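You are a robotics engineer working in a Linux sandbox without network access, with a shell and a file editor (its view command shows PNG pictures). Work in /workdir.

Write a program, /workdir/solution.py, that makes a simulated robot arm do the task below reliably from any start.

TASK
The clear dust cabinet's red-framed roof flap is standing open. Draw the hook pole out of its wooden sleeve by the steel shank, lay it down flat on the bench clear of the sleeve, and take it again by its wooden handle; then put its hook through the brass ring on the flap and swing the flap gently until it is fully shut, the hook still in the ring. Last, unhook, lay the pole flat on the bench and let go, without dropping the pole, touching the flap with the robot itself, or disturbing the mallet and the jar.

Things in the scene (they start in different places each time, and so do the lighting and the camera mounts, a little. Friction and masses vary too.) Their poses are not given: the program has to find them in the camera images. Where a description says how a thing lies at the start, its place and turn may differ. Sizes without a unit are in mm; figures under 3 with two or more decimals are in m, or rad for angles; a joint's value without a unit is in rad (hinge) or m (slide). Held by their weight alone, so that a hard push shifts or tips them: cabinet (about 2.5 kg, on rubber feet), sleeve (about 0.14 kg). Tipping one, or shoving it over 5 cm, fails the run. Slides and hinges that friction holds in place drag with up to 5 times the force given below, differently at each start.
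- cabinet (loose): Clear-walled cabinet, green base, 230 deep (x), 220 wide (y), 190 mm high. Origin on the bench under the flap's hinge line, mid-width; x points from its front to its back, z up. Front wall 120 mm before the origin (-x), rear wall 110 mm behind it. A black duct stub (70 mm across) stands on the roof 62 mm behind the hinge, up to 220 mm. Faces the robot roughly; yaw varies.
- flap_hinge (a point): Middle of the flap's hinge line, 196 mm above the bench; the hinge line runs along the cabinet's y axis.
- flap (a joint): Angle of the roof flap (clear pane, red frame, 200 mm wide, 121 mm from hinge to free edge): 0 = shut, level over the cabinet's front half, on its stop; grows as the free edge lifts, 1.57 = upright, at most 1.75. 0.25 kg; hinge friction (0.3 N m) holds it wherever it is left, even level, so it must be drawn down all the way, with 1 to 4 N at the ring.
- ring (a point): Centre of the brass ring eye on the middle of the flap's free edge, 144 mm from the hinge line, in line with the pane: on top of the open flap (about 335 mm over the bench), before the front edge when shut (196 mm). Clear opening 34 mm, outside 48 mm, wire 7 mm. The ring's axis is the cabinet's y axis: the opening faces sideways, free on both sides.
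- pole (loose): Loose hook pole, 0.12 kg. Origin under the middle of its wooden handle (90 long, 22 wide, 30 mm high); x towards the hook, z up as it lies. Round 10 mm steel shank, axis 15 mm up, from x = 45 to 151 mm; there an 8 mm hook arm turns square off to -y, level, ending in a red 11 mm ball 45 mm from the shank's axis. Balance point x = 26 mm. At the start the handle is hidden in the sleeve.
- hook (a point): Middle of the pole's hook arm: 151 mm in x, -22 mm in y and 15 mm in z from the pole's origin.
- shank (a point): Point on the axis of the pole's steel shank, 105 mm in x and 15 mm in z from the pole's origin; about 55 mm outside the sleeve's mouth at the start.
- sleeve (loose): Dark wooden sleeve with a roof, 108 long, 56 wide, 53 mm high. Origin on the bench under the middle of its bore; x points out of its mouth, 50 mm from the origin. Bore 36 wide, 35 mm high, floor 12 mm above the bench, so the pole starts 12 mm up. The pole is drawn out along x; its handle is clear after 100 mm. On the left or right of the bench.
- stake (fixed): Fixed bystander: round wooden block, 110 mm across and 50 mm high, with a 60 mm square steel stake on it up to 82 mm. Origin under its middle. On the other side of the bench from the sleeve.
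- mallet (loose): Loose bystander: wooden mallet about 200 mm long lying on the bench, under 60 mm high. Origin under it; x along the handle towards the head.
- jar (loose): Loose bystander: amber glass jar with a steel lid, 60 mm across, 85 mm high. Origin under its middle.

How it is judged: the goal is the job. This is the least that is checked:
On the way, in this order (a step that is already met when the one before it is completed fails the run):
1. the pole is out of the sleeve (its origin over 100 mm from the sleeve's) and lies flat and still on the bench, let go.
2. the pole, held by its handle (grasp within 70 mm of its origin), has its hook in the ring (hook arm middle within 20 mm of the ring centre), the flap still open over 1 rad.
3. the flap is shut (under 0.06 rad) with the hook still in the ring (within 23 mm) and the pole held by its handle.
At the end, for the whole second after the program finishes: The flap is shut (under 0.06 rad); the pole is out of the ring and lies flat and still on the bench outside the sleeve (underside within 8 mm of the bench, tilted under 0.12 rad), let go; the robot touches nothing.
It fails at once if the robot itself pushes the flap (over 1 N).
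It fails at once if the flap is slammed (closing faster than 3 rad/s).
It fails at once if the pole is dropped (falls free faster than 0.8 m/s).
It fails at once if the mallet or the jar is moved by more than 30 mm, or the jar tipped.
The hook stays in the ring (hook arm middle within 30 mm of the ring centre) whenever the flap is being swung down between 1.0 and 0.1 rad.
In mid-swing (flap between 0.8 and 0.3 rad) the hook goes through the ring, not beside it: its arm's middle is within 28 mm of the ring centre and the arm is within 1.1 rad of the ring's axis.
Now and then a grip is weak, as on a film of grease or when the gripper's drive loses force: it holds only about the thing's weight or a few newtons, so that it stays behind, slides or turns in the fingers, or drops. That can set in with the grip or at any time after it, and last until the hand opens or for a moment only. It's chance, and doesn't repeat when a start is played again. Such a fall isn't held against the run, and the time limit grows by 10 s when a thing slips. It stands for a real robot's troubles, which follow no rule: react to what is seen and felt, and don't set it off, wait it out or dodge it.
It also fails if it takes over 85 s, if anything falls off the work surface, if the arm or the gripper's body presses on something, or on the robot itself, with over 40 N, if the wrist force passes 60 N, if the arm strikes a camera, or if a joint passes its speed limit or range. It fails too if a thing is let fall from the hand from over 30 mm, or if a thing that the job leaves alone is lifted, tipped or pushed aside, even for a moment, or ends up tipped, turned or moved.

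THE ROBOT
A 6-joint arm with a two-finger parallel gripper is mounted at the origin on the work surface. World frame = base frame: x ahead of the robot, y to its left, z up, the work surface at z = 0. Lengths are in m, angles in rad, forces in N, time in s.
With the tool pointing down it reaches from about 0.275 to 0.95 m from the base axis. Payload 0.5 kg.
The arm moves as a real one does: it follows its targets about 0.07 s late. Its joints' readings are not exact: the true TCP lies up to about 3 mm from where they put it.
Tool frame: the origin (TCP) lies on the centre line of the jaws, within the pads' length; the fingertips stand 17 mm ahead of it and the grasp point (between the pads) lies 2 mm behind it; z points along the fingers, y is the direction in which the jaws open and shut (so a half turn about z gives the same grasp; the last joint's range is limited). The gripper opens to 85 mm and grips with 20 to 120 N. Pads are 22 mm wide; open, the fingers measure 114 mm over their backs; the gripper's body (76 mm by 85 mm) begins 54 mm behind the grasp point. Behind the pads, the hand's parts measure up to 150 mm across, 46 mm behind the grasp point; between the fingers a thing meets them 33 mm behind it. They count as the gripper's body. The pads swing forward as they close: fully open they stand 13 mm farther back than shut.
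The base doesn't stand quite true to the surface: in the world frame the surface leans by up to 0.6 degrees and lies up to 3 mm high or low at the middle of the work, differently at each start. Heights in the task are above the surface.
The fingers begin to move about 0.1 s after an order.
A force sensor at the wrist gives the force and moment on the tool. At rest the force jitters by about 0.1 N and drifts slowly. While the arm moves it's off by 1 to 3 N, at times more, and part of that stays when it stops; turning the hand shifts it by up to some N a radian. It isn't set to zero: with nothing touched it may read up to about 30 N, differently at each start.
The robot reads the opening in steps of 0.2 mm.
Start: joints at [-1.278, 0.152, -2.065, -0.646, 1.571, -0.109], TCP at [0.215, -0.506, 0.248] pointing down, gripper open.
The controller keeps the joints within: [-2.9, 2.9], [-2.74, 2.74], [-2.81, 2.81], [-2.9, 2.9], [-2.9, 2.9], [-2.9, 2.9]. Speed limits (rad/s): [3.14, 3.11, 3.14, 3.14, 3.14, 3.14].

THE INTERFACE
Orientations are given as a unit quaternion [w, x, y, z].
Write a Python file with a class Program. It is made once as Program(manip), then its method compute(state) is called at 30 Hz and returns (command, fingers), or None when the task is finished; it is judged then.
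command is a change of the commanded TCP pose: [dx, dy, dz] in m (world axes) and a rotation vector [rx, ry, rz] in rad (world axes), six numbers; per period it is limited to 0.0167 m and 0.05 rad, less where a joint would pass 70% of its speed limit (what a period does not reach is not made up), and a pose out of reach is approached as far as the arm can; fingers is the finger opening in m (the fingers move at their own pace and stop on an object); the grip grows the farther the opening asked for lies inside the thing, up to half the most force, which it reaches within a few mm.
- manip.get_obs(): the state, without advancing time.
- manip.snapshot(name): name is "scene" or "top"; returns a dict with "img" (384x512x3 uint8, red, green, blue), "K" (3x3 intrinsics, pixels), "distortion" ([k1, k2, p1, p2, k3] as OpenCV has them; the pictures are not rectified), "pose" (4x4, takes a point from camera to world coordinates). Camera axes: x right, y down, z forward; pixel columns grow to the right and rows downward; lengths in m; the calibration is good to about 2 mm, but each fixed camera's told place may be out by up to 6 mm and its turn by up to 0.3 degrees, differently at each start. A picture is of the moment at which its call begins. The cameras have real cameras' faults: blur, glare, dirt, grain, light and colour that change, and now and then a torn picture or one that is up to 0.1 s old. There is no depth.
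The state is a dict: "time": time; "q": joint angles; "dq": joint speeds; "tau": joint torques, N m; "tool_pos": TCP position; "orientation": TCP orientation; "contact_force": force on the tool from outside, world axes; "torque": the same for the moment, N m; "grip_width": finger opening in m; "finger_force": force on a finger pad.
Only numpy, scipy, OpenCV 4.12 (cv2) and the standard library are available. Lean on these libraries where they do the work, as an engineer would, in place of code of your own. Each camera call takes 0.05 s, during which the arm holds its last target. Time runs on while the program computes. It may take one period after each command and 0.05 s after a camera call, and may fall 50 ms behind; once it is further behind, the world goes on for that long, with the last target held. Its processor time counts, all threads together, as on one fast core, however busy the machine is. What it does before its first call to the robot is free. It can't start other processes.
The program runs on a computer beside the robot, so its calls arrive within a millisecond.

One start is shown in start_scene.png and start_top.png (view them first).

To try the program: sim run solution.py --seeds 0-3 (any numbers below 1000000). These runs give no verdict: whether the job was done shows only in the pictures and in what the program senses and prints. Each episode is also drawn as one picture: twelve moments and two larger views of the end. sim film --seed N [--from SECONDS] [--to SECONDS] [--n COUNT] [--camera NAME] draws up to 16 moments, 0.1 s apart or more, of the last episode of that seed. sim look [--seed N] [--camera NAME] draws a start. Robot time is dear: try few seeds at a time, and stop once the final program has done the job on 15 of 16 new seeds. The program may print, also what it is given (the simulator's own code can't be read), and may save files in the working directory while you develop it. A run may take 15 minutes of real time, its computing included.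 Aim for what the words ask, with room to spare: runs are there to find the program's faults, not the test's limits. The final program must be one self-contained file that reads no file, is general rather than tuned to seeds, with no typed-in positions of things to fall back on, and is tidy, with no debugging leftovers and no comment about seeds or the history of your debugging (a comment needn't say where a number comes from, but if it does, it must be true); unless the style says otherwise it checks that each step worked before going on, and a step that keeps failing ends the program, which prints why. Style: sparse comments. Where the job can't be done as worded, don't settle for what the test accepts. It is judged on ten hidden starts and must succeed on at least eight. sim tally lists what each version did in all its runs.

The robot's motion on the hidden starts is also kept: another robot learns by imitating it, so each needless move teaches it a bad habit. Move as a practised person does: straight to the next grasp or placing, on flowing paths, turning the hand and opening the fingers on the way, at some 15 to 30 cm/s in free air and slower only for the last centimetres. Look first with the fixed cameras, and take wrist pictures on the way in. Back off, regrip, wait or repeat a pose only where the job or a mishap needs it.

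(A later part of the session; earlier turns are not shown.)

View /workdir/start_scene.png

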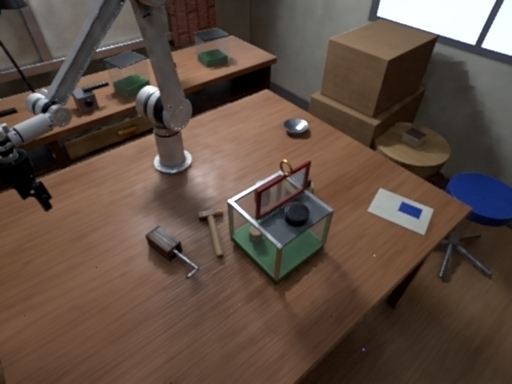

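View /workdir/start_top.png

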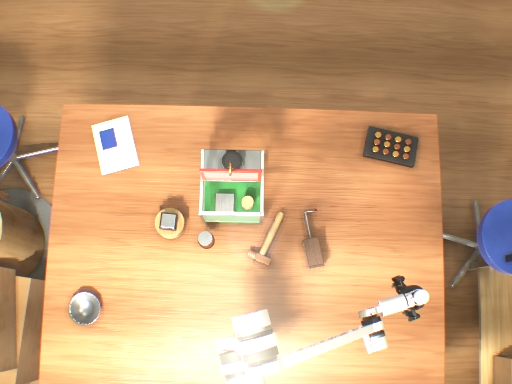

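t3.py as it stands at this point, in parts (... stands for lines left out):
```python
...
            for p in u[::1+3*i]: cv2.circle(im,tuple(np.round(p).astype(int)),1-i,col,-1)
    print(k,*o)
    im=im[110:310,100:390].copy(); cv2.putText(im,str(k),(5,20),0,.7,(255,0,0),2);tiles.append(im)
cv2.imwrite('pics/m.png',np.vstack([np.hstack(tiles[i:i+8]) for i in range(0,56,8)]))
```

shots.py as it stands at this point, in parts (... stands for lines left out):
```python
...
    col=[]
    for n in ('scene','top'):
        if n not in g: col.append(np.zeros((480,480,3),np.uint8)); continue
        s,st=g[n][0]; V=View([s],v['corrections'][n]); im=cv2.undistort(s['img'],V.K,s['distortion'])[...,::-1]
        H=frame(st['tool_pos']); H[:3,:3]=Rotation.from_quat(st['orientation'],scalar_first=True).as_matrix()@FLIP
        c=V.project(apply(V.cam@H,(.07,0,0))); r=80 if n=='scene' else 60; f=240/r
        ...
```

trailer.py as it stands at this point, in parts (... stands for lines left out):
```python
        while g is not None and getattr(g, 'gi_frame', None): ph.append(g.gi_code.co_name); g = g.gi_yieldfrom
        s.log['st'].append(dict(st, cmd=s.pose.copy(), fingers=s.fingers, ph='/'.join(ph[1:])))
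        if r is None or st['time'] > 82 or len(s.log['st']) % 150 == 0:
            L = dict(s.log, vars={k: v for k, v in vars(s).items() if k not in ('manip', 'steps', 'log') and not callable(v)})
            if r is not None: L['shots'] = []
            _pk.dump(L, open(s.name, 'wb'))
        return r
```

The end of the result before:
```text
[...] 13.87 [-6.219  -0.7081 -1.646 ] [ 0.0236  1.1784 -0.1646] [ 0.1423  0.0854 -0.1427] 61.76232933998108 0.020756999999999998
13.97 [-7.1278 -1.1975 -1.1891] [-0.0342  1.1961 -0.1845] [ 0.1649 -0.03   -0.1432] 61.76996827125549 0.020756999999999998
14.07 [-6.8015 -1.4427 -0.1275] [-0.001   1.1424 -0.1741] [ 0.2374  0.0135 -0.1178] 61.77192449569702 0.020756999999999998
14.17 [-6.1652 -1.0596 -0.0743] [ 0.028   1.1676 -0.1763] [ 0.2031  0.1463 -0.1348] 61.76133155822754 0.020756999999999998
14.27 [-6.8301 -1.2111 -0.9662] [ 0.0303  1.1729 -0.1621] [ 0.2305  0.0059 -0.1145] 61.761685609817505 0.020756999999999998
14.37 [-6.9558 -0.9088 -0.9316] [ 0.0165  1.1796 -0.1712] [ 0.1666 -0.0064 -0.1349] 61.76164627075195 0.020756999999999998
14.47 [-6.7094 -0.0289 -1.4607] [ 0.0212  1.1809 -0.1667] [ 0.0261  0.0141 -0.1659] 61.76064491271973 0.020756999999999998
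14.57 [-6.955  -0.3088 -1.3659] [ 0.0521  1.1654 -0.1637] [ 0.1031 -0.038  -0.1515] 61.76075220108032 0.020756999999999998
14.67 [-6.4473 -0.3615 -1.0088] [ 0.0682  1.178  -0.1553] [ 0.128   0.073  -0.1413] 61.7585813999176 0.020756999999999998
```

```bash
cd /workdir; cp solution.py v1.py; python3 - <<'E'
s=open('solution.py').read()
s=s.replace("STEEL, RED, DARK, PALE, BRASS = range(5)","STEEL, RED, DARK, PALE, BRASS, CHANGED = range(6)")
s=s.replace('''SLEEVE = block(''','''MOVED_POLE = np.r_[POLE, POLE * (np.arange(9) != 7) + np.eye(9)[7] * CHANGED]
HANDLE = block(-0.045, 0.045, 0.011, 0.03, CHANGED)
SLEEVE = block(''')
s=s.replace('''ROBOT_FOOT =''','''SHEATHED = np.r_[SLEEVE, POLE + np.eye(9)[2] * SLEEVE_FLOOR]
ROBOT_FOOT =''')
a=s.index("    def __init__(self, shots"); b=s.index("    def project")
s=s[:a]+'''    def __init__(self, shots, first=None):
        self.K = np.array(shots[0]["K"])
        self.cam = first.cam if first else inv(shots[0]["pose"])
        img = np.mean([s["img"] for s in shots], axis=0, dtype=np.float32)
        img = cv2.undistort(img, self.K, np.array(shots[0]["distortion"]))
        r, g, b = cv2.split(cv2.GaussianBlur(img, (0, 0), 0.5))
        light = (r + g + b) / 3 + 20
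        self.colour = cv2.merge([np.log(light), (r - 2 * g + b) / light, (b - r) / light])
        changed = np.zeros_like(light)
        if first:
            change = self.colour - first.colour
            change -= cv2.blur(change, (21, 21))
            changed = np.sqrt(cv2.transform(change ** 2, np.ones((1, 3))))
        self.mix = np.dstack([cv2.transform(self.colour, MIXES), changed])

'''+s[b:]
s=s.replace('''    def score(self, model, pose):
        """The share of the model's edges that the picture bears out."""
        shift, _, weight = self.measure(model, self.cam @ pose, 1.5)
        return float(np.mean(weight * np.exp(-0.5 * shift ** 2)))
''','''    def score(self, model, pose, reach=1.5):
        """The share of the model's edges that the picture bears out."""
        shift, _, weight = self.measure(model, self.cam @ pose, reach)
        return float(np.mean(weight * np.exp(-(shift / reach) ** 2)))

    def covers(self, corners, point):
        hull = cv2.convexHull(self.project(apply(self.cam, corners)).astype(np.float32))
        return cv2.pointPolygonTest(hull, self.project(apply(self.cam, point)).tolist(), True) > -3
''')
s=s.replace("view.search(model, z, yaws, 5, box)","view.search(model, z, yaws, 6, box)")
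a=s.index("def timed"); b=s.index("def route")
s=s[:a]+'''def timed(path, speed, last_speed=None, last=0.0):
    """One pose per period, easing off in bends and at the ends; the `last` metres at `last_speed`."""
    s = arc_length(path)
    at = np.linspace(0, s[-1], 200)
    near = [resample(path[:, :3], s, at + d) for d in (-0.008, 0, 0.008)]
    bend = np.linalg.norm(near[0] - 2 * near[1] + near[2], axis=1) / 0.008 ** 2
    bend[(at < 0.008) | (at > s[-1] - 0.008)] = 0
    limit = np.minimum(speed ** 2, 0.9 / (bend + 1e-3))
    limit[at >= s[-1] - last] = (last_speed or speed) ** 2
    v = np.sqrt((limit + 1.2 * np.abs(at - at[:, None])).min(1))
    t = np.r_[0, np.cumsum(np.diff(at) / v[1:])]
    at = np.interp(np.arange(0, t[-1] + DT, DT), t, at)
    window = np.hanning(int(6 + 32 * speed))[1:-1]
    at = np.convolve(np.pad(at, len(window) - 1, mode="edge"), window / window.sum(), "valid")
    return resample(path, s, at[1:])


def elbow_room(poses):
    """How far the wrist is from both ends of its range of distances to the shoulder."""
    poses = np.atleast_2d(poses)
    up = Rotation.from_euler("ZYX", poses[:, 3:]).as_matrix()[:, :, 2]
    wrist = poses[:, :3] + 0.1963 * up
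    turn = np.arctan2(wrist[:, 1], wrist[:, 0]) - np.arcsin(0.06 / np.maximum(np.hypot(*wrist[:, :2].T), 0.06))
    out = np.c_[np.cos(turn), np.sin(turn)]
    lean = np.arctan2((up[:, :2] * out).sum(1), up[:, 2])
    span = np.hypot((wrist[:, :2] * out).sum(1) - 0.1536 * np.cos(lean), wrist[:, 2] + 0.1536 * np.sin(lean) - 0.2596)
    return np.minimum(span - 0.145, 0.83 - span)


'''+s[b:]
s=s.replace("np.hypot(*probes[:, :2].T) - 0.275)","elbow_room(probes))")
s=s[:s.index("# ------------------------------------------------------------------ the job")]
s+='''# ------------------------------------------------------------------ the job

AIR_SPEED = 0.3
SHANK_OPENING, HANDLE_OPENING = 0.044, 0.052
HANDLE_GRASP = np.array([0.031, 0, 0.025])
LEAN = 0.3          # the hand leans over the shank, so that the pole rides nose up under an upright hand
DRAW = 0.125
RING_PLAY = 0.013
STANDOFF = 0.052
SHUT = 0.03
FIRM_PULL = 4.5     # a weak grip would slip before it gave this force
TRIES = 5
UP = np.array([0, 0, 1])


class Mishap(Exception):
    """A step did not work."""


class Program:
    def __init__(self, manip):
        self.manip = manip
        self.first = (None, None)
        self.fingers = 0.085
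        self.grip = None
        self.drawn = self.hooked = self.shut = False
        self.steps = self.run()

    def compute(self, state):
        self.state = state
        command = next(self.steps, None)
        return None if command is None else (command, self.fingers)

    # -------------------------------------------------------------- moving and feeling

    def hand(self):
        T = frame(self.state["tool_pos"])
        T[:3, :3] = Rotation.from_quat(self.state["orientation"], scalar_first=True).as_matrix() @ FLIP
        return T

    def force(self):
        return np.array(self.state["contact_force"])

    def empty(self):
        return self.state["grip_width"] < 0.004

    def step(self, pose):
        turn = Rotation.from_euler("ZYX", pose[3:]) * Rotation.from_euler("ZYX", self.pose[3:]).inv()
        command = np.r_[pose[:3] - self.pose[:3], turn.as_rotvec()]
        self.pose = pose
        return command

    def follow(self, poses, stop=lambda: False):
        """Go through the poses; True if `stop` cut the move short."""
        for pose in poses:
            if stop():
                return True
            yield self.step(pose)
        return False

    def move(self, corners, speed, stop=lambda: False):
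        return (yield from self.follow(timed(rounded([self.pose, *corners]), speed), stop))

    def hold(self, seconds):
        yield from self.follow([self.pose] * round(seconds / DT))

    def resync(self):
        """Take up any part of the commands that the arm could not follow."""
        yield from self.hold(0.3)
        self.pose = to_pose(self.hand())

    def pushed(self, limit, direction=None):
        zero = self.force()
        if direction is None:
            return lambda: np.linalg.norm(self.force() - zero) > limit
        return lambda: (self.force() - zero) @ direction > limit

    def slack_grip(self):
        """A test for the pole being gone, or the fingers having lost their force for a while."""
        forces = []

        def test():
            forces.append(self.state["finger_force"])
            return self.empty() or (len(forces) >= 8 and max(forces[-8:]) < 15)
        return test

    def grasp(self, path, speed, grip, widths, what):
        if (yield from self.follow(timed(path, speed, 0.08, 0.015), self.pushed(15))):
            raise Mishap(f"ran into something on the way to the {what}")
        self.fingers = 0.0
        seen = []
        while len(seen) < 60 and (len(seen) < 8 or seen[-3] - seen[-1] > 0.0003):
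            seen.append(self.state["grip_width"])
            yield self.step(self.pose)
        if not widths[0] < seen[-1] < widths[1]:
            raise Mishap(f"the fingers closed to {seen[-1] * 1000:.0f} mm, which is not the {what}")
        self.grip = grip

    def let_go(self):
        self.fingers, self.grip = HANDLE_OPENING, None
        for _ in range(45):
            if self.state["grip_width"] > HANDLE_OPENING - 0.012:
                return
            yield self.step(self.pose)
        raise Mishap("the fingers do not open")

    # -------------------------------------------------------------- looking

    def look(self, count):
        shots = [[self.manip.snapshot(name) for name in ("scene", "top")] for _ in range(count)]
        return [View(taken, first) for taken, first in zip(zip(*shots), self.first)]

    def survey(self, views):
        """Find everything, and the cameras' errors from where both see the same things."""
        scene, top = views
        seen, cabinet = locate(top, CABINET, 0.19, np.arange(-1.3, 1.31, 0.065), (0.4, 1.0, -0.4, 0.4))
        if seen < 0.35:
            raise Mishap("cannot find the cabinet")
        angle = max(np.arange(0.9, 1.8, 0.04), key=lambda a: top.score(FLAP, flat(*cabinet) @ hinged(a)))
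        corners = apply(flat(*cabinet), list(itertools.product((-0.12, 0.11), (-0.11, 0.11), (0, 0.19))))

        work, turns = (0.2, 0.75, -0.55, 0.55), np.arange(-np.pi, np.pi, 0.08)
        for view in (top, scene):
            seen, sleeve = locate(view, SHEATHED, 0.04, turns, work, lambda x: not top.covers(corners, (*x[:2], 0)))
            if seen > 0.42:
                break
        else:
            raise Mishap("cannot find the sleeve")

        def unpack(x):
            bench = frame((0.55, 0, x[12]), (x[13], x[14], 0)) @ frame((-0.55, 0, 0))
            return ([frame(x[0:3], x[3:6]) @ scene.cam, frame(x[6:9], x[9:12]) @ top.cam], bench,
                    bench @ flat(*x[15:18]), x[18], bench @ flat(*x[19:22]))

        def place(x):
            cams, _, cabinet, angle, sleeve = unpack(x)
            return [cam @ T for cam in cams for T in (cabinet, cabinet @ hinged(angle), sleeve)] + cams[:1]

        items = [(view, model) for view in views for model in (CABINET, FLAP, SHEATHED)] + [(scene, ROBOT_FOOT)]
        sigma = np.r_[2 * ([0.003] * 3 + [0.0025] * 3), 0.0017, 0.005, 0.005, 0.03, 0.03, 0.1, 0.2, 0.03, 0.03, 0.1]
        x = fit(items, place, np.r_[np.zeros(15), cabinet, angle, sleeve], sigma, (5, 4, 2.5, 1.5))
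        (scene.cam, top.cam), self.bench, self.cabinet, self.angle, self.sleeve = unpack(x)
        self.pole = self.sleeve @ frame((0, 0, SLEEVE_FLOOR))
        self.first = views

        taken = [apply(self.sleeve, (x, 0, 0))[:2] for x in (0, 0.06, 0.13)]

        def free(x):
            return not top.covers(corners, (*x[:2], 0)) and np.hypot(*(np.array(taken) - x[:2]).T).min() > 0.05

        self.bystanders = []
        far_side = (0.2, 0.75, -0.55, 0) if sleeve[1] > 0 else (0.2, 0.75, 0, 0.55)
        for model, z, yaws, box, least, half, rounding in (
                (STAKE, 0.04, [0], far_side, 0.3, (0, 0, 0.082), 0.055),
                (JAR, 0.085, [0], work, 0.7, (0, 0, 0.085), 0.03),
                (MALLET, 0.015, np.arange(0, np.pi, 0.1), work, 0.5, (0.115, 0.03, 0.04), 0.01)):
            seen, x = locate(top, model, z, yaws, box, free)
            if seen > least:
                self.bystanders.append(solid(flat(*x), (0, 0, 0), half, rounding))
                taken.append(x[:2])

    def flap_angle(self, views, low=-0.06, high=1.8):
        angle = max(np.arange(low, high, 0.04),
                    key=lambda a: sum(view.score(FLAP, self.cabinet @ hinged(a), 2) for view in views))
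        return fit([(view, FLAP) for view in views],
                   lambda x: [view.cam @ self.cabinet @ hinged(x[0]) for view in views], [angle], [0.1], (2.5, 1.5))[0]

    def find_flap(self, views):
        moved = fit([(view, CABINET) for view in views],
                    lambda x: [view.cam @ self.cabinet @ flat(*x) for view in views],
                    (0, 0, 0), (0.01, 0.01, 0.05), (5, 3, 1.5))
        if np.hypot(*moved[:2]) > 0.003:
            self.cabinet = self.cabinet @ flat(*moved)
        self.angle = self.flap_angle(views)
        print("flap", round(self.angle, 3), np.round(moved * 1000, 1))

    def find_pole_in_hand(self, views):
        """Update the grip from the pictures; returns how far the hook is from where it was thought to be."""
        hand = self.hand()

        def rate(grip, reach=1.5):
            return np.mean([view.score(MOVED_POLE, hand @ grip, reach) for view in views])

        def refine(grip):
            x = fit([(view, MOVED_POLE) for view in views],
                    lambda x: [view.cam @ hand @ frame(x[:3], x[3:]) @ grip for view in views],
                    np.zeros(6), (0.006, 0.003, 0.004, 0.01, 0.06, 0.01), (5, 3, 2, 1.5))
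            return frame(x[:3], x[3:]) @ grip

        grip = refine(self.grip)
        if rate(grip) < 0.42:
            print("wide", rate(grip))
            slips = [frame(r=(0, turn, 0)) @ self.grip @ frame((slide, 0, 0))
                     for turn in np.arange(-1.5, 1.51, 0.075) for slide in np.arange(-0.024, 0.08, 0.012)]
            slips.sort(key=lambda slip: -rate(slip, 3))
            grip = max([grip] + [refine(slip) for slip in slips[:4]], key=rate)
        print("in hand", np.round(1000 * (apply(grip, HOOK) - apply(self.grip, HOOK)), 1), np.round(1000 * inv(grip)[:3, 3], 1), round(to_pose(grip)[4], 3),
              [round(view.score(MOVED_POLE, hand @ grip), 2) for view in views])
        if rate(grip) < 0.25:
            return None
        moved, self.grip = np.linalg.norm(apply(grip, HOOK) - apply(self.grip, HOOK)), grip
        return moved

    def find_pole(self, views):
        """Find the pole where it was let go or, failing that, anywhere on the bench; False if it is not seen."""
        model = np.r_[MOVED_POLE, HANDLE]

        def refine(pole, sigma):
            x = fit([(view, model) for view in views],
                    lambda x: [view.cam @ pole @ frame(x[:3], x[3:]) for view in views],
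                    np.zeros(6), sigma, (5, 3, 2, 1.5))
            pole = pole @ frame(x[:3], x[3:])
            return max(view.score(model, pole) for view in views), pole

        lying = (0.01, 0.01, 0.001, 0.005, 0.005, 0.1)
        seen, pole = refine(self.pole, lying)
        print("pole", round(seen, 2), np.round(1000 * (pole - self.pole)[:3, 3], 1))
        if seen < 0.4:
            found = [refine(self.bench @ flat(*x), lying) for x in views[1].search(model, 0.02, np.arange(-np.pi, np.pi, 0.07), 6)]
            sheathed = [self.sleeve @ frame((out, 0, SLEEVE_FLOOR)) for out in np.arange(0, 0.1, 0.012)]
            found += [refine(T, (0.01, 0.004, 0.003, 0.005, 0.06, 0.05)) for T in sheathed]
            seen, pole = max(found + [(seen, pole)], key=lambda f: f[0])
            print("searched", round(seen, 2), pole[:3, 3])
        if seen > 0.3:
            self.pole = pole
        return seen > 0.3

    # -------------------------------------------------------------- planning

    def solids(self):
        flap = self.cabinet @ hinged(self.angle)
        return self.bystanders + [solid(self.cabinet, (-0.005, 0, 0.1), (0.115, 0.11, 0.1)),
                                  solid(self.cabinet, (0.062, 0, 0.2), (0, 0, 0.02), 0.035),
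                                  solid(flap, (-0.06, 0, 0), (0.061, 0.1, 0.006)),
                                  solid(flap, RING, (0.024, 0.004, 0.024))]

    def all_solids(self):
        return self.solids() + [solid(self.sleeve, (-0.004, 0, 0), (0.054, 0.028, 0.053))]

    @staticmethod
    def laden(grip):
        return np.r_[hand_balls(0.022), np.c_[apply(grip, POLE_BALLS[:, :3]), POLE_BALLS[:, 3]]]

    def plan_draw(self):
        """Where to take the shank, and the hand's path out, bent away from whatever stands near."""
        solids, plans = self.solids(), []
        out = min(apply(inv(self.sleeve), self.pole[:3, 3])[0], DRAW - 0.02)
        for bend in sorted(np.arange(-0.6, 0.61, 0.1), key=abs):
            poles = [self.sleeve @ flat(0.05, 0, bend * u ** 2, SLEEVE_FLOOR + 0.0025)
                     @ frame((out + u * (DRAW - out) - 0.05, 0, 0)) for u in np.linspace(0, 1, 12)]
            spot = poles[-1] @ frame((0, 0, -SLEEVE_FLOOR - 0.0025))
            at_handle = to_pose(spot @ frame(HANDLE_GRASP, (0, LEAN, 0)))
            for along in (0.085, 0.11):
                grasp = frame((along, 0, 0.021))
                path = np.array([to_pose(T @ grasp) for T in poles])
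                gap = min(clearance(path, self.laden(inv(grasp)), solids).min(),
                          clearance(path[0], hand_balls(SHANK_OPENING), solids)[0],
                          clearance([path[-1], at_handle], hand_balls(HANDLE_OPENING), solids).min())
                plans.append((min(gap, 0.025) - 0.012 * abs(bend) - 0.1 * along, gap, grasp, path, spot))
            if plans[-2][1] > 0.025:
                break
        return max(plans, key=lambda plan: plan[0])[1:]

    def at_ring(self, angle, aside=0.0, offset=(0, 0, 0), back=0.0):
        """The hand pose for the hook in the ring at this flap angle, `offset` being in the flap's frame."""
        hook = apply(hinged(angle), RING + offset) + (-back, aside, 0)
        nose_up = np.interp(angle, (0.2, 1.1), (LEAN, 0.5))
        return to_pose(self.cabinet @ frame(hook, (0, -nose_up, 0)) @ frame(-HOOK) @ inv(self.grip))

    # -------------------------------------------------------------- steps

    def draw(self):
        gap, grasp, path, self.spot = self.plan_draw()
        if gap < 0:
            raise Mishap("there is no room to draw the pole")
        goal = to_pose(self.pole @ grasp)
        self.fingers = SHANK_OPENING
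        approach = route([self.pose], [raised(goal, 0.11), goal], hand_balls(SHANK_OPENING), self.all_solids())
        yield from self.grasp(approach, AIR_SPEED, inv(grasp), (0.004, 0.014), "shank")
        snagged = self.pushed(12)
        if (yield from self.follow(timed(np.r_[[self.pose], path], 0.16), lambda: snagged() or self.empty())):
            self.grip = None
            raise Mishap("the pole did not come out")
        yield from self.set_down(to_pose(self.spot @ grasp))
        self.drawn = True

    def set_down(self, goal):
        """Lower the pole the last bit until it rests; one that has turned in the fingers is pressed level."""
        touch, press = self.pushed(3, UP), self.pushed(16, UP)
        path = np.array([self.pose, raised(goal, -0.01)])
        rests = yield from self.follow(timed(path, 0.035), lambda: press() or (touch() and self.pose[2] < goal[2] + 0.004))
        print("down", rests, round(1000 * (self.pose[2] - goal[2]), 1))
        yield from self.let_go()
        self.pole = self.spot

    def take_handle(self):
        balls, solids = hand_balls(HANDLE_OPENING), self.all_solids()
        grasps = [frame(HANDLE_GRASP - (back, 0, 0), (0, lean, 0)) for back in (0, 0.02, 0.04) for lean in (LEAN, 0.1, 0.5)]
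        gaps = [min(clearance(pose, balls, solids)[0], elbow_room(pose)[0], 0.004)
                for pose in (to_pose(self.pole @ grasp) for grasp in grasps)]
        if max(gaps) < 0:
            raise Mishap("the pole lies where the hand cannot take it")
        grasp = grasps[np.argmax(gaps)]
        goal = to_pose(self.pole @ grasp)
        if np.linalg.norm((self.pose - goal)[:3]) < 0.1:
            path, speed = rounded([self.pose, raised((self.pose + goal) / 2, 0.02), goal]), 0.17
        else:
            path, speed = route([self.pose], [raised(goal, 0.11), goal], balls, solids), AIR_SPEED
        yield from self.grasp(path, speed, inv(grasp), (0.017, 0.026), "handle")

    def hook(self):
        wait = self.at_ring(self.angle, STANDOFF, back=0.03)
        path = route([self.pose, raised(self.pose, 0.12)], [wait], self.laden(self.grip), self.all_solids())
        slack, hit = self.slack_grip(), self.pushed(15)
        if (yield from self.follow(timed(path, AIR_SPEED), lambda: slack() or hit())):
            raise Mishap("the grip failed, or the pole struck something, on the way to the ring")
        yield from self.hold(0.1)
        moved = self.find_pole_in_hand(self.look(2))
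        if moved is not None and moved > 0.018:
            raise Mishap("the pole has slipped in the fingers")
        self.unloaded = self.force(), np.array(self.state["torque"])
        corners = [self.at_ring(self.angle, aside) for aside in (STANDOFF, 0.02, 0)]
        slack, hit = self.slack_grip(), self.pushed(4.5)
        self.hooked = True
        if (yield from self.move(corners, 0.08, lambda: slack() or hit())):
            raise Mishap("the hook did not pass into the ring")

    def pull(self):
        """Draw the ring round its arc onto the stop; False if broken off for signs of slipping.

        A stiff flap is pulled as nearly along the pole as the ring allows, so that the pole
        does not turn in the fingers and the cabinet is held down rather than tipped."""
        start, trim, pulls, moments, level = self.angle, 0.0, [], [], None
        arc = np.zeros((2, 6))
        arc[1, 0] = (start + 0.07) * 0.144 + RING_PLAY
        check = start - 0.15
        slack = self.slack_grip()
        drift = self.pose - self.at_ring(start)
        for way in timed(arc, 0.1, 0.035, 0.022)[:, 0]:
            angle = start - max(way - RING_PLAY, 0) / 0.144
            outward, _, against = (self.force() - self.unloaded[0]) @ (self.cabinet @ hinged(angle))[:3, :3]
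            pulls.append(against)
            moments.append((self.unloaded[1] - self.state["torque"]) @ self.cabinet[:3, 1])
            pull = np.mean(pulls[-8:])
            slant = np.clip(1.1 - angle, -0.45, 0.7) * np.clip((pull - 1) / 5, 0, 1)
            trim = np.clip(trim + 1e-4 * (max(pull, 0) * np.tan(slant) - outward), -0.006, 0.006)
            if angle > 0.06 or level is None:
                level = pull if len(pulls) > 12 else None
            elif np.mean(pulls[-2:]) > level + 3:
                print("stop felt", round(angle, 3), round(level, 1), round(trim * 1000, 1))
                return True
            if slack() or np.linalg.norm(self.force() - self.unloaded[0]) > 22:
                return False
            if max(moments[-2:]) < 0.65 * max(moments[-8:]) - 0.1:
                print("pull dropped", angle)
                return False
            if angle < check and angle > 0.25:
                check = angle - 0.35
                if pull < FIRM_PULL and self.flap_lags(angle):
                    return False
            lead = min(way, RING_PLAY)
            offset = (-lead * np.sin(slant) - trim, 0, -lead * np.cos(slant))
            yield self.step(self.at_ring(angle, offset=offset) + drift * max(1 - way / RING_PLAY, 0))
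        print("no stop felt", round(level, 1), round(trim * 1000, 1))
        return True

    def flap_lags(self, angle):
        behind = np.linalg.norm(self.pose[:3] - self.state["tool_pos"]) / 0.144
        view = View([self.manip.snapshot("scene")], self.first[0])
        lag = self.flap_angle([view], angle - 0.08, angle + 0.5) - angle - behind
        print("lag", round(lag, 3), round(behind, 3))
        return lag > 0.09

    def swing(self):
        for _ in range(TRIES):
            before = self.angle
            finished = yield from self.pull()
            yield from self.hold(0.1)
            if self.empty():
                raise Mishap("the pole slid out of the fingers")
            views = self.look(2)
            self.find_flap(views)
            moved = self.find_pole_in_hand(views)
            if self.angle < SHUT:
                self.shut = True
                return
            if self.angle > before - 0.01 or self.state["finger_force"] < 15 or (not finished and (moved or 0) > 0.012):
                break
        raise Mishap("the flap does not follow the hook")

    def unhook(self):
        angle = max(self.angle, 0)
        clear = [self.at_ring(angle, aside) for aside in (0, 0.012, 0.03, STANDOFF)]
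        yield from self.move(clear + [self.at_ring(angle, STANDOFF, back=0.03)], 0.09, self.empty)
        self.hooked = False

    def lay_down(self):
        goal = to_pose(self.spot @ inv(self.grip))
        goal[4] = np.clip(goal[4], -0.3, 0.8)
        goal[2] = max(goal[2], self.spot[2, 3] + 0.02)
        above = [raised(goal, 0.13), raised(goal, 0.012)]
        path = route([self.pose], above, self.laden(self.grip), self.all_solids())
        hit = self.pushed(16)
        yield from self.follow(timed(path, AIR_SPEED), lambda: hit() or self.empty())
        if self.empty():
            raise Mishap("the pole fell on the way to the bench")
        if self.pose[2] > goal[2] + 0.03:
            raise Mishap("something is in the way of laying the pole down")
        yield from self.set_down(goal)

    def withdraw(self, turn=0.0):
        """Lift the open hand away, so that the top camera sees the bench ahead of it."""
        radius, bearing = np.hypot(*self.pose[:2]), np.arctan2(self.pose[1], self.pose[0]) + turn
        radius = max(radius - 0.09, 0.36)
        goal = np.array([radius * np.cos(bearing), radius * np.sin(bearing), max(self.pose[2], 0.16), self.pose[3] + turn, 0, 0])
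        path = route([self.pose, raised(self.pose, 0.07)], [goal], hand_balls(HANDLE_OPENING), self.all_solids())
        yield from self.follow(timed(path, AIR_SPEED))

    def recover(self):
        """Get the pole onto the bench, and see afresh how things stand."""
        yield from self.resync()
        if self.grip is not None and not self.empty():
            views = self.look(2)
            self.find_flap(views)
            self.find_pole_in_hand(views)
            if self.hooked:
                yield from self.unhook()
            yield from self.lay_down()
        self.hooked = False
        yield from self.let_go()
        for turn in (0.0, 0.7):
            yield from self.withdraw(turn * np.sign(self.sleeve[1, 3]))
            views = self.look(3)
            if self.find_pole(views):
                break
        else:
            raise Mishap("cannot find the pole lying flat on the bench")
        self.find_flap(views)
        self.shut = self.shut and self.angle < 1.5 * SHUT
        out, across, _ = apply(inv(self.sleeve), self.pole[:3, 3])
        self.drawn = not (-0.03 < out < 0.105 and abs(across) < 0.03)

    def job(self):
        if not self.drawn:
            yield from self.draw()
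        if not self.shut:
            yield from self.take_handle()
            yield from self.hook()
            yield from self.swing()
            yield from self.unhook()
            yield from self.lay_down()
            yield from self.withdraw()
            views = self.look(1)
            self.find_flap(views)
            if self.angle > 1.5 * SHUT:
                raise Mishap("the flap has come open again")
            if not self.find_pole(views):
                raise Mishap("the pole is not seen lying on the bench")

    def run(self):
        self.pose = to_pose(self.hand())
        for count in (3, 3, 2, 6, 2, 8):
            try:
                self.survey(self.look(count))
                break
            except Mishap as mishap:
                print(mishap)
        else:
            print("giving up: the pictures do not show enough")
            return
        for attempt in range(TRIES):
            try:
                if attempt:
                    yield from self.recover()
                yield from self.job()
                print("done: the flap is shut and the pole lies on the bench")
                return
            except Mishap as mishap:
                print(f"{self.state['time']:.1f} s: {mishap}")
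        print("giving up: the steps keep failing")
'''
open('solution.py','w').write(s)
E
sed -i "s/V=View(\[s\],v\['corrections'\]\[n\])/V=View([s]); V.cam=v['cams'][n]/; s/v\['grip'\]/inv(frame(HANDLE_GRASP,(0,LEAN,0)))/" shots.py
sed -i "s/('manip', 'steps', 'log')/('manip', 'steps', 'log', 'first')/; s/^            if r is not None: L/            if s.first[0]: L['vars']['cams'] = dict(scene=s.first[0].cam, top=s.first[1].cam)\n&/" trailer.py
cat > t4.py <<'E'
from dev import *
from solution import *
import time
np.set_printoptions(precision=3,suppress=True,linewidth=200)
tiles=[]
for k in range(56):
    p=Program(None); p.state=load(k)['st']; p.pose=to_pose(p.hand())
    t=time.time()
    try: p.survey([View(shots(k,n)) for n in ('scene','top')])
    except Mishap as e: print(k,e); tiles.append(0*tiles[0]); continue
    t1=time.time()
    gap,grasp,path,spot=p.plan_draw(); t2=time.time()
    goal=to_pose(p.pole@grasp)
    a=route([p.pose],[raised(goal, 0.11), goal], hand_balls(SHANK_OPENING),p.all_solids()); t3=time.time()
    G=frame(HANDLE_GRASP,(0,LEAN,0)); p.pose=to_pose(spot@G); p.grip=inv(G); h=p.pose
    b=route([p.pose,raised(p.pose, 0.12)], [p.at_ring(p.angle, STANDOFF,back=.03)],p.laden(p.grip),p.all_solids()); t4=time.time()
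    cb=clearance(b,p.laden(p.grip),p.solids()).min()
    sw=np.array([p.at_ring(x,offset=(-.008,0,-.013)) for x in np.linspace(p.angle,-.05,20)])
    p.angle=0
    c=route([p.at_ring(0, STANDOFF,back=.03)],[raised(h,.13),raised(h,.012)],p.laden(p.grip),p.all_solids())
    print(k,len(p.bystanders),'t',np.array([t1-t,t2-t1,t3-t2,t4-t3]),'gap %.3f along %.3f bend %.1f'%(gap,grasp[0,3],path[-1,3]-path[0,3]),'clr %.3f %.3f %.3f sw %.3f'%(clearance(a,hand_balls(.044),p.solids()).min(),cb,clearance(c,p.laden(p.grip),p.solids()).min(),clearance(sw,p.laden(p.grip),p.bystanders).min()),'len %.2f %.2f %.2f'%(arc_length(a)[-1],arc_length(b)[-1],arc_length(c)[-1]),'elbow %.3f %.3f'%(elbow_room(sw).min(),elbow_room(np.r_[a,b,c]).min()))
    top=p.first[1]
    im=cv2.undistort(avg(k,'top'),top.K,shots(k,'top')[0]['distortion']).clip(0,255).astype(np.uint8)[...,::-1].copy()
    px=lambda P:np.round(top.project(apply(top.cam,P))).astype(np.int32)
    for T,hf,r in p.bystanders: cv2.polylines(im,[px(apply(inv(T),[(sx*(hf[0]+r),sy*(hf[1]+r),hf[2]/2) for sx,sy in((1,1),(1,-1),(-1,-1),(-1,1))]))],True,(0,0,255))
    for pa,col in((a,(255,0,0)),(b,(0,140,0)),(c,(255,0,255))): cv2.polylines(im,[px(pa[:,:3]*[1,1,0])],False,col)
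    cv2.polylines(im,[px(apply(spot,[(-.045,0,.015),(.151,0,.015),(.151,-.045,.015)]))],False,(0,0,0))
    im=im[110:310,100:390].copy(); cv2.putText(im,str(k),(5,20),0,.7,(255,0,0),2);tiles.append(im)
cv2.imwrite('pics/m.png',np.vstack([np.hstack(tiles[i:i+8]) for i in range(0,56,8)]))
E
export OMP_NUM_THREADS=1 OPENBLAS_NUM_THREADS=1; python3 t4.py
```

View /workdir/pics/m.png

```text
0 3 t [0.355 0.02  0.003 0.039] gap 0.029 along 0.085 bend 0.3 clr 0.040 0.019 0.020 sw 0.069 len 0.96 0.50 0.57 elbow 0.173 0.141
1 3 t [0.27  0.004 0.002 0.048] gap 0.135 along 0.085 bend 0.0 clr 0.139 0.018 0.018 sw 0.082 len 0.48 0.69 0.70 elbow 0.066 0.042
2 3 t [0.304 0.004 0.003 0.003] gap 0.204 along 0.085 bend -0.0 clr 0.072 0.020 0.020 sw 0.022 len 1.11 0.56 0.43 elbow 0.233 0.072
3 3 t [0.295 0.043 0.003 0.003] gap 0.009 along 0.110 bend 0.6 clr 0.014 0.018 0.020 sw 0.045 len 0.85 0.36 0.34 elbow 0.181 0.161
4 3 t [0.289 0.043 0.014 0.03 ] gap 0.035 along 0.110 bend 0.0 clr 0.034 0.019 0.020 sw 0.067 len 0.92 0.44 0.47 elbow 0.105 0.077
5 3 t [0.405 0.006 0.004 0.117] gap 0.043 along 0.085 bend 0.0 clr 0.056 0.011 0.014 sw 0.030 len 0.56 0.63 0.80 elbow 0.156 0.149
6 3 t [0.294 0.004 0.002 0.027] gap 0.103 along 0.085 bend 0.0 clr 0.198 0.019 0.020 sw 0.081 len 0.50 0.52 0.41 elbow 0.172 0.125
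7 3 t [0.298 0.004 0.002 0.042] gap 0.163 along 0.085 bend 0.0 clr 0.163 0.019 0.018 sw 0.067 len 0.45 0.62 0.62 elbow 0.142 0.086
8 3 t [0.28  0.004 0.009 0.032] gap 0.075 along 0.085 bend -0.0 clr 0.030 0.017 0.020 sw 0.067 len 1.04 0.49 0.62 elbow 0.074 0.067
9 3 t [0.282 0.005 0.004 0.056] gap 0.054 along 0.085 bend 0.0 clr 0.090 0.019 0.019 sw 0.067 len 0.48 0.55 0.50 elbow 0.130 0.080
10 cannot find the sleeve
11 3 t [0.315 0.004 0.003 0.1  ] gap 0.076 along 0.085 bend 0.0 clr 0.142 0.013 0.013 sw 0.033 len 0.59 0.69 0.74 elbow 0.199 0.179
12 3 t [0.309 0.004 0.003 0.003] gap 0.043 along 0.085 bend -0.0 clr 0.043 0.020 0.020 sw 0.070 len 0.91 0.40 0.32 elbow 0.172 0.121
13 3 t [0.361 0.004 0.003 0.003] gap 0.049 along 0.085 bend 0.0 clr 0.048 0.017 0.017 sw 0.052 len 0.93 0.36 0.33 elbow 0.187 0.136
14 3 t [0.326 0.004 0.003 0.078] gap 0.029 along 0.085 bend 0.0 clr 0.064 0.014 0.009 sw 0.082 len 0.68 0.57 0.60 elbow 0.114 0.083
15 3 t [0.294 0.004 0.003 0.008] gap 0.055 along 0.085 bend 0.0 clr 0.078 0.020 0.020 sw 0.045 len 0.92 0.39 0.20 elbow 0.212 0.077
16 3 t [0.282 0.004 0.002 0.043] gap 0.088 along 0.085 bend -0.0 clr 0.125 0.019 0.019 sw 0.067 len 0.47 0.56 0.52 elbow 0.099 0.045
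17 3 t [0.298 0.017 0.004 0.062] gap 0.026 along 0.085 bend -0.2 clr 0.025 0.018 0.017 sw 0.067 len 0.54 0.56 0.60 elbow 0.092 0.087
18 3 t [0.31  0.004 0.003 0.09 ] gap 0.167 along 0.085 bend 0.0 clr 0.194 0.016 0.015 sw 0.086 len 0.45 0.83 0.86 elbow 0.119 0.075
19 3 t [0.33  0.051 0.004 0.064] gap 0.014 along 0.085 bend -0.6 clr 0.059 0.016 0.020 sw 0.066 len 0.58 0.54 0.46 elbow 0.120 0.059
20 3 t [0.396 0.006 0.004 0.106] gap 0.110 along 0.085 bend -0.0 clr 0.110 0.019 0.019 sw 0.158 len 0.45 0.65 0.74 elbow 0.078 0.059
21 3 t [0.313 0.043 0.003 0.01 ] gap 0.019 along 0.085 bend 0.0 clr 0.014 0.018 0.020 sw 0.035 len 0.97 0.37 0.41 elbow 0.211 0.155
22 3 t [0.299 0.044 0.003 0.082] gap 0.016 along 0.085 bend -0.3 clr 0.036 0.006 0.009 sw 0.076 len 0.67 0.55 0.69 elbow 0.096 0.090
23 3 t [0.408 0.005 0.003 0.101] gap 0.103 along 0.085 bend -0.0 clr 0.115 0.018 0.017 sw 0.055 len 0.42 0.70 0.76 elbow 0.112 0.076
24 3 t [0.331 0.049 0.003 0.077] gap 0.011 along 0.085 bend 0.1 clr 0.011 0.020 0.020 sw 0.077 len 0.91 0.48 0.56 elbow 0.086 0.078
25 3 t [0.322 0.004 0.009 0.027] gap 0.170 along 0.085 bend 0.0 clr 0.053 0.019 0.020 sw 0.066 len 1.06 0.59 0.62 elbow 0.051 0.029
26 3 t [0.315 0.004 0.003 0.081] gap 0.103 along 0.085 bend -0.0 clr 0.156 0.018 0.017 sw 0.041 len 0.52 0.70 0.77 elbow 0.098 0.076
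27 3 t [0.318 0.005 0.002 0.048] gap 0.128 along 0.085 bend -0.0 clr 0.128 0.017 0.018 sw 0.066 len 0.45 0.60 0.66 elbow 0.175 0.067
28 3 t [0.325 0.004 0.005 0.004] gap 0.029 along 0.085 bend -0.0 clr 0.028 0.020 0.020 sw 0.068 len 0.93 0.39 0.34 elbow 0.115 0.087
29 3 t [0.313 0.004 0.003 0.025] gap 0.075 along 0.085 bend 0.0 clr 0.036 0.020 0.020 sw 0.066 len 0.97 0.47 0.54 elbow 0.049 0.026
30 3 t [0.358 0.067 0.004 0.018] gap 0.030 along 0.110 bend 0.1 clr 0.030 0.019 0.020 sw 0.026 len 0.91 0.37 0.22 elbow 0.231 0.108
31 3 t [0.402 0.006 0.004 0.082] gap 0.076 along 0.085 bend 0.0 clr 0.076 0.019 0.017 sw 0.067 len 0.62 0.60 0.66 elbow 0.101 0.072
32 3 t [0.417 0.006 0.005 0.017] gap 0.100 along 0.085 bend -0.0 clr 0.045 0.020 0.018 sw 0.036 len 1.02 0.40 0.38 elbow 0.123 0.098
33 3 t [0.398 0.005 0.004 0.027] gap 0.042 along 0.085 bend 0.0 clr 0.055 0.020 0.020 sw 0.053 len 0.99 0.39 0.42 elbow 0.112 0.082
34 3 t [0.404 0.005 0.004 0.102] gap 0.082 along 0.085 bend 0.0 clr 0.080 0.020 0.018 sw 0.067 len 0.57 0.67 0.72 elbow 0.155 0.147
35 3 t [0.357 0.004 0.003 0.035] gap 0.095 along 0.085 bend 0.0 clr 0.101 0.018 0.019 sw 0.066 len 0.49 0.52 0.64 elbow 0.095 0.058
36 3 t [0.328 0.004 0.002 0.085] gap 0.027 along 0.085 bend 0.0 clr 0.059 0.018 0.016 sw 0.022 len 0.51 0.74 0.75 elbow 0.161 0.150
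37 3 t [0.326 0.004 0.003 0.084] gap 0.029 along 0.085 bend 0.0 clr 0.032 0.016 0.014 sw 0.073 len 0.96 0.58 0.65 elbow 0.123 0.106
38 3 t [0.328 0.007 0.004 0.044] gap 0.147 along 0.085 bend 0.0 clr 0.172 0.018 0.017 sw 0.082 len 0.42 0.57 0.53 elbow 0.150 0.119
39 3 t [0.335 0.004 0.003 0.048] gap 0.082 along 0.085 bend 0.0 clr 0.081 0.018 0.018 sw 0.046 len 0.53 0.66 0.65 elbow 0.111 0.057
40 3 t [0.306 0.046 0.002 0.04 ] gap 0.024 along 0.085 bend -0.6 clr 0.038 0.018 0.018 sw 0.065 len 0.56 0.56 0.63 elbow 0.152 0.043
41 3 t [0.306 0.004 0.002 0.09 ] gap 0.102 along 0.085 bend 0.0 clr 0.111 0.015 0.017 sw 0.021 len 0.49 0.69 0.75 elbow 0.186 0.177
42 3 t [0.31  0.004 0.002 0.022] gap 0.224 along 0.085 bend 0.0 clr 0.224 0.018 0.017 sw 0.067 len 0.47 0.62 0.56 elbow 0.155 0.112
43 3 t [0.299 0.004 0.002 0.037] gap 0.096 along 0.085 bend -0.0 clr 0.119 0.019 0.018 sw 0.073 len 0.46 0.55 0.53 elbow 0.166 0.105
44 3 t [0.33  0.004 0.003 0.024] gap 0.125 along 0.085 bend -0.0 clr 0.065 0.018 0.020 sw 0.052 len 1.02 0.64 0.68 elbow 0.167 0.076
45 3 t [0.332 0.05  0.003 0.003] gap 0.007 along 0.085 bend -0.1 clr 0.026 0.020 0.020 sw 0.067 len 1.23 0.77 0.73 elbow 0.157 0.126
46 3 t [0.293 0.004 0.003 0.01 ] gap 0.108 along 0.085 bend -0.0 clr 0.065 0.020 0.020 sw 0.071 len 0.95 0.50 0.49 elbow 0.127 0.108
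47 3 t [0.377 0.005 0.004 0.114] gap 0.129 along 0.085 bend 0.0 clr 0.129 0.015 0.015 sw 0.062 len 0.49 0.90 0.85 elbow 0.126 0.155
48 3 t [0.327 0.004 0.004 0.004] gap 0.206 along 0.085 bend 0.0 clr 0.070 0.020 0.020 sw 0.045 len 1.10 0.54 0.49 elbow 0.106 0.084
49 3 t [0.327 0.004 0.003 0.007] gap 0.079 along 0.085 bend 0.0 clr 0.064 0.020 0.020 sw 0.034 len 0.96 0.40 0.27 elbow 0.153 0.051
50 3 t [0.305 0.004 0.003 0.044] gap 0.112 along 0.085 bend 0.0 clr 0.121 0.018 0.017 sw 0.047 len 0.55 0.61 0.67 elbow 0.113 0.104
51 3 t [0.313 0.004 0.003 0.009] gap 0.075 along 0.085 bend -0.0 clr 0.053 0.018 0.020 sw 0.066 len 0.96 0.42 0.44 elbow 0.094 0.082
52 3 t [0.317 0.004 0.003 0.02 ] gap 0.073 along 0.085 bend -0.0 clr 0.045 0.018 0.019 sw 0.074 len 0.94 0.45 0.51 elbow 0.091 0.073
53 3 t [0.381 0.004 0.003 0.003] gap 0.224 along 0.085 bend -0.0 clr 0.088 0.019 0.020 sw 0.063 len 1.11 0.58 0.50 elbow 0.156 0.060
54 3 t [0.326 0.005 0.005 0.004] gap 0.106 along 0.085 bend 0.0 clr 0.062 0.019 0.020 sw 0.055 len 0.99 0.50 0.41 elbow 0.114 0.058
55 3 t [0.331 0.051 0.003 0.005] gap 0.016 along 0.085 bend 0.4 clr 0.039 0.018 0.019 sw 0.036 len 0.95 0.38 0.36 elbow 0.186 0.112
```

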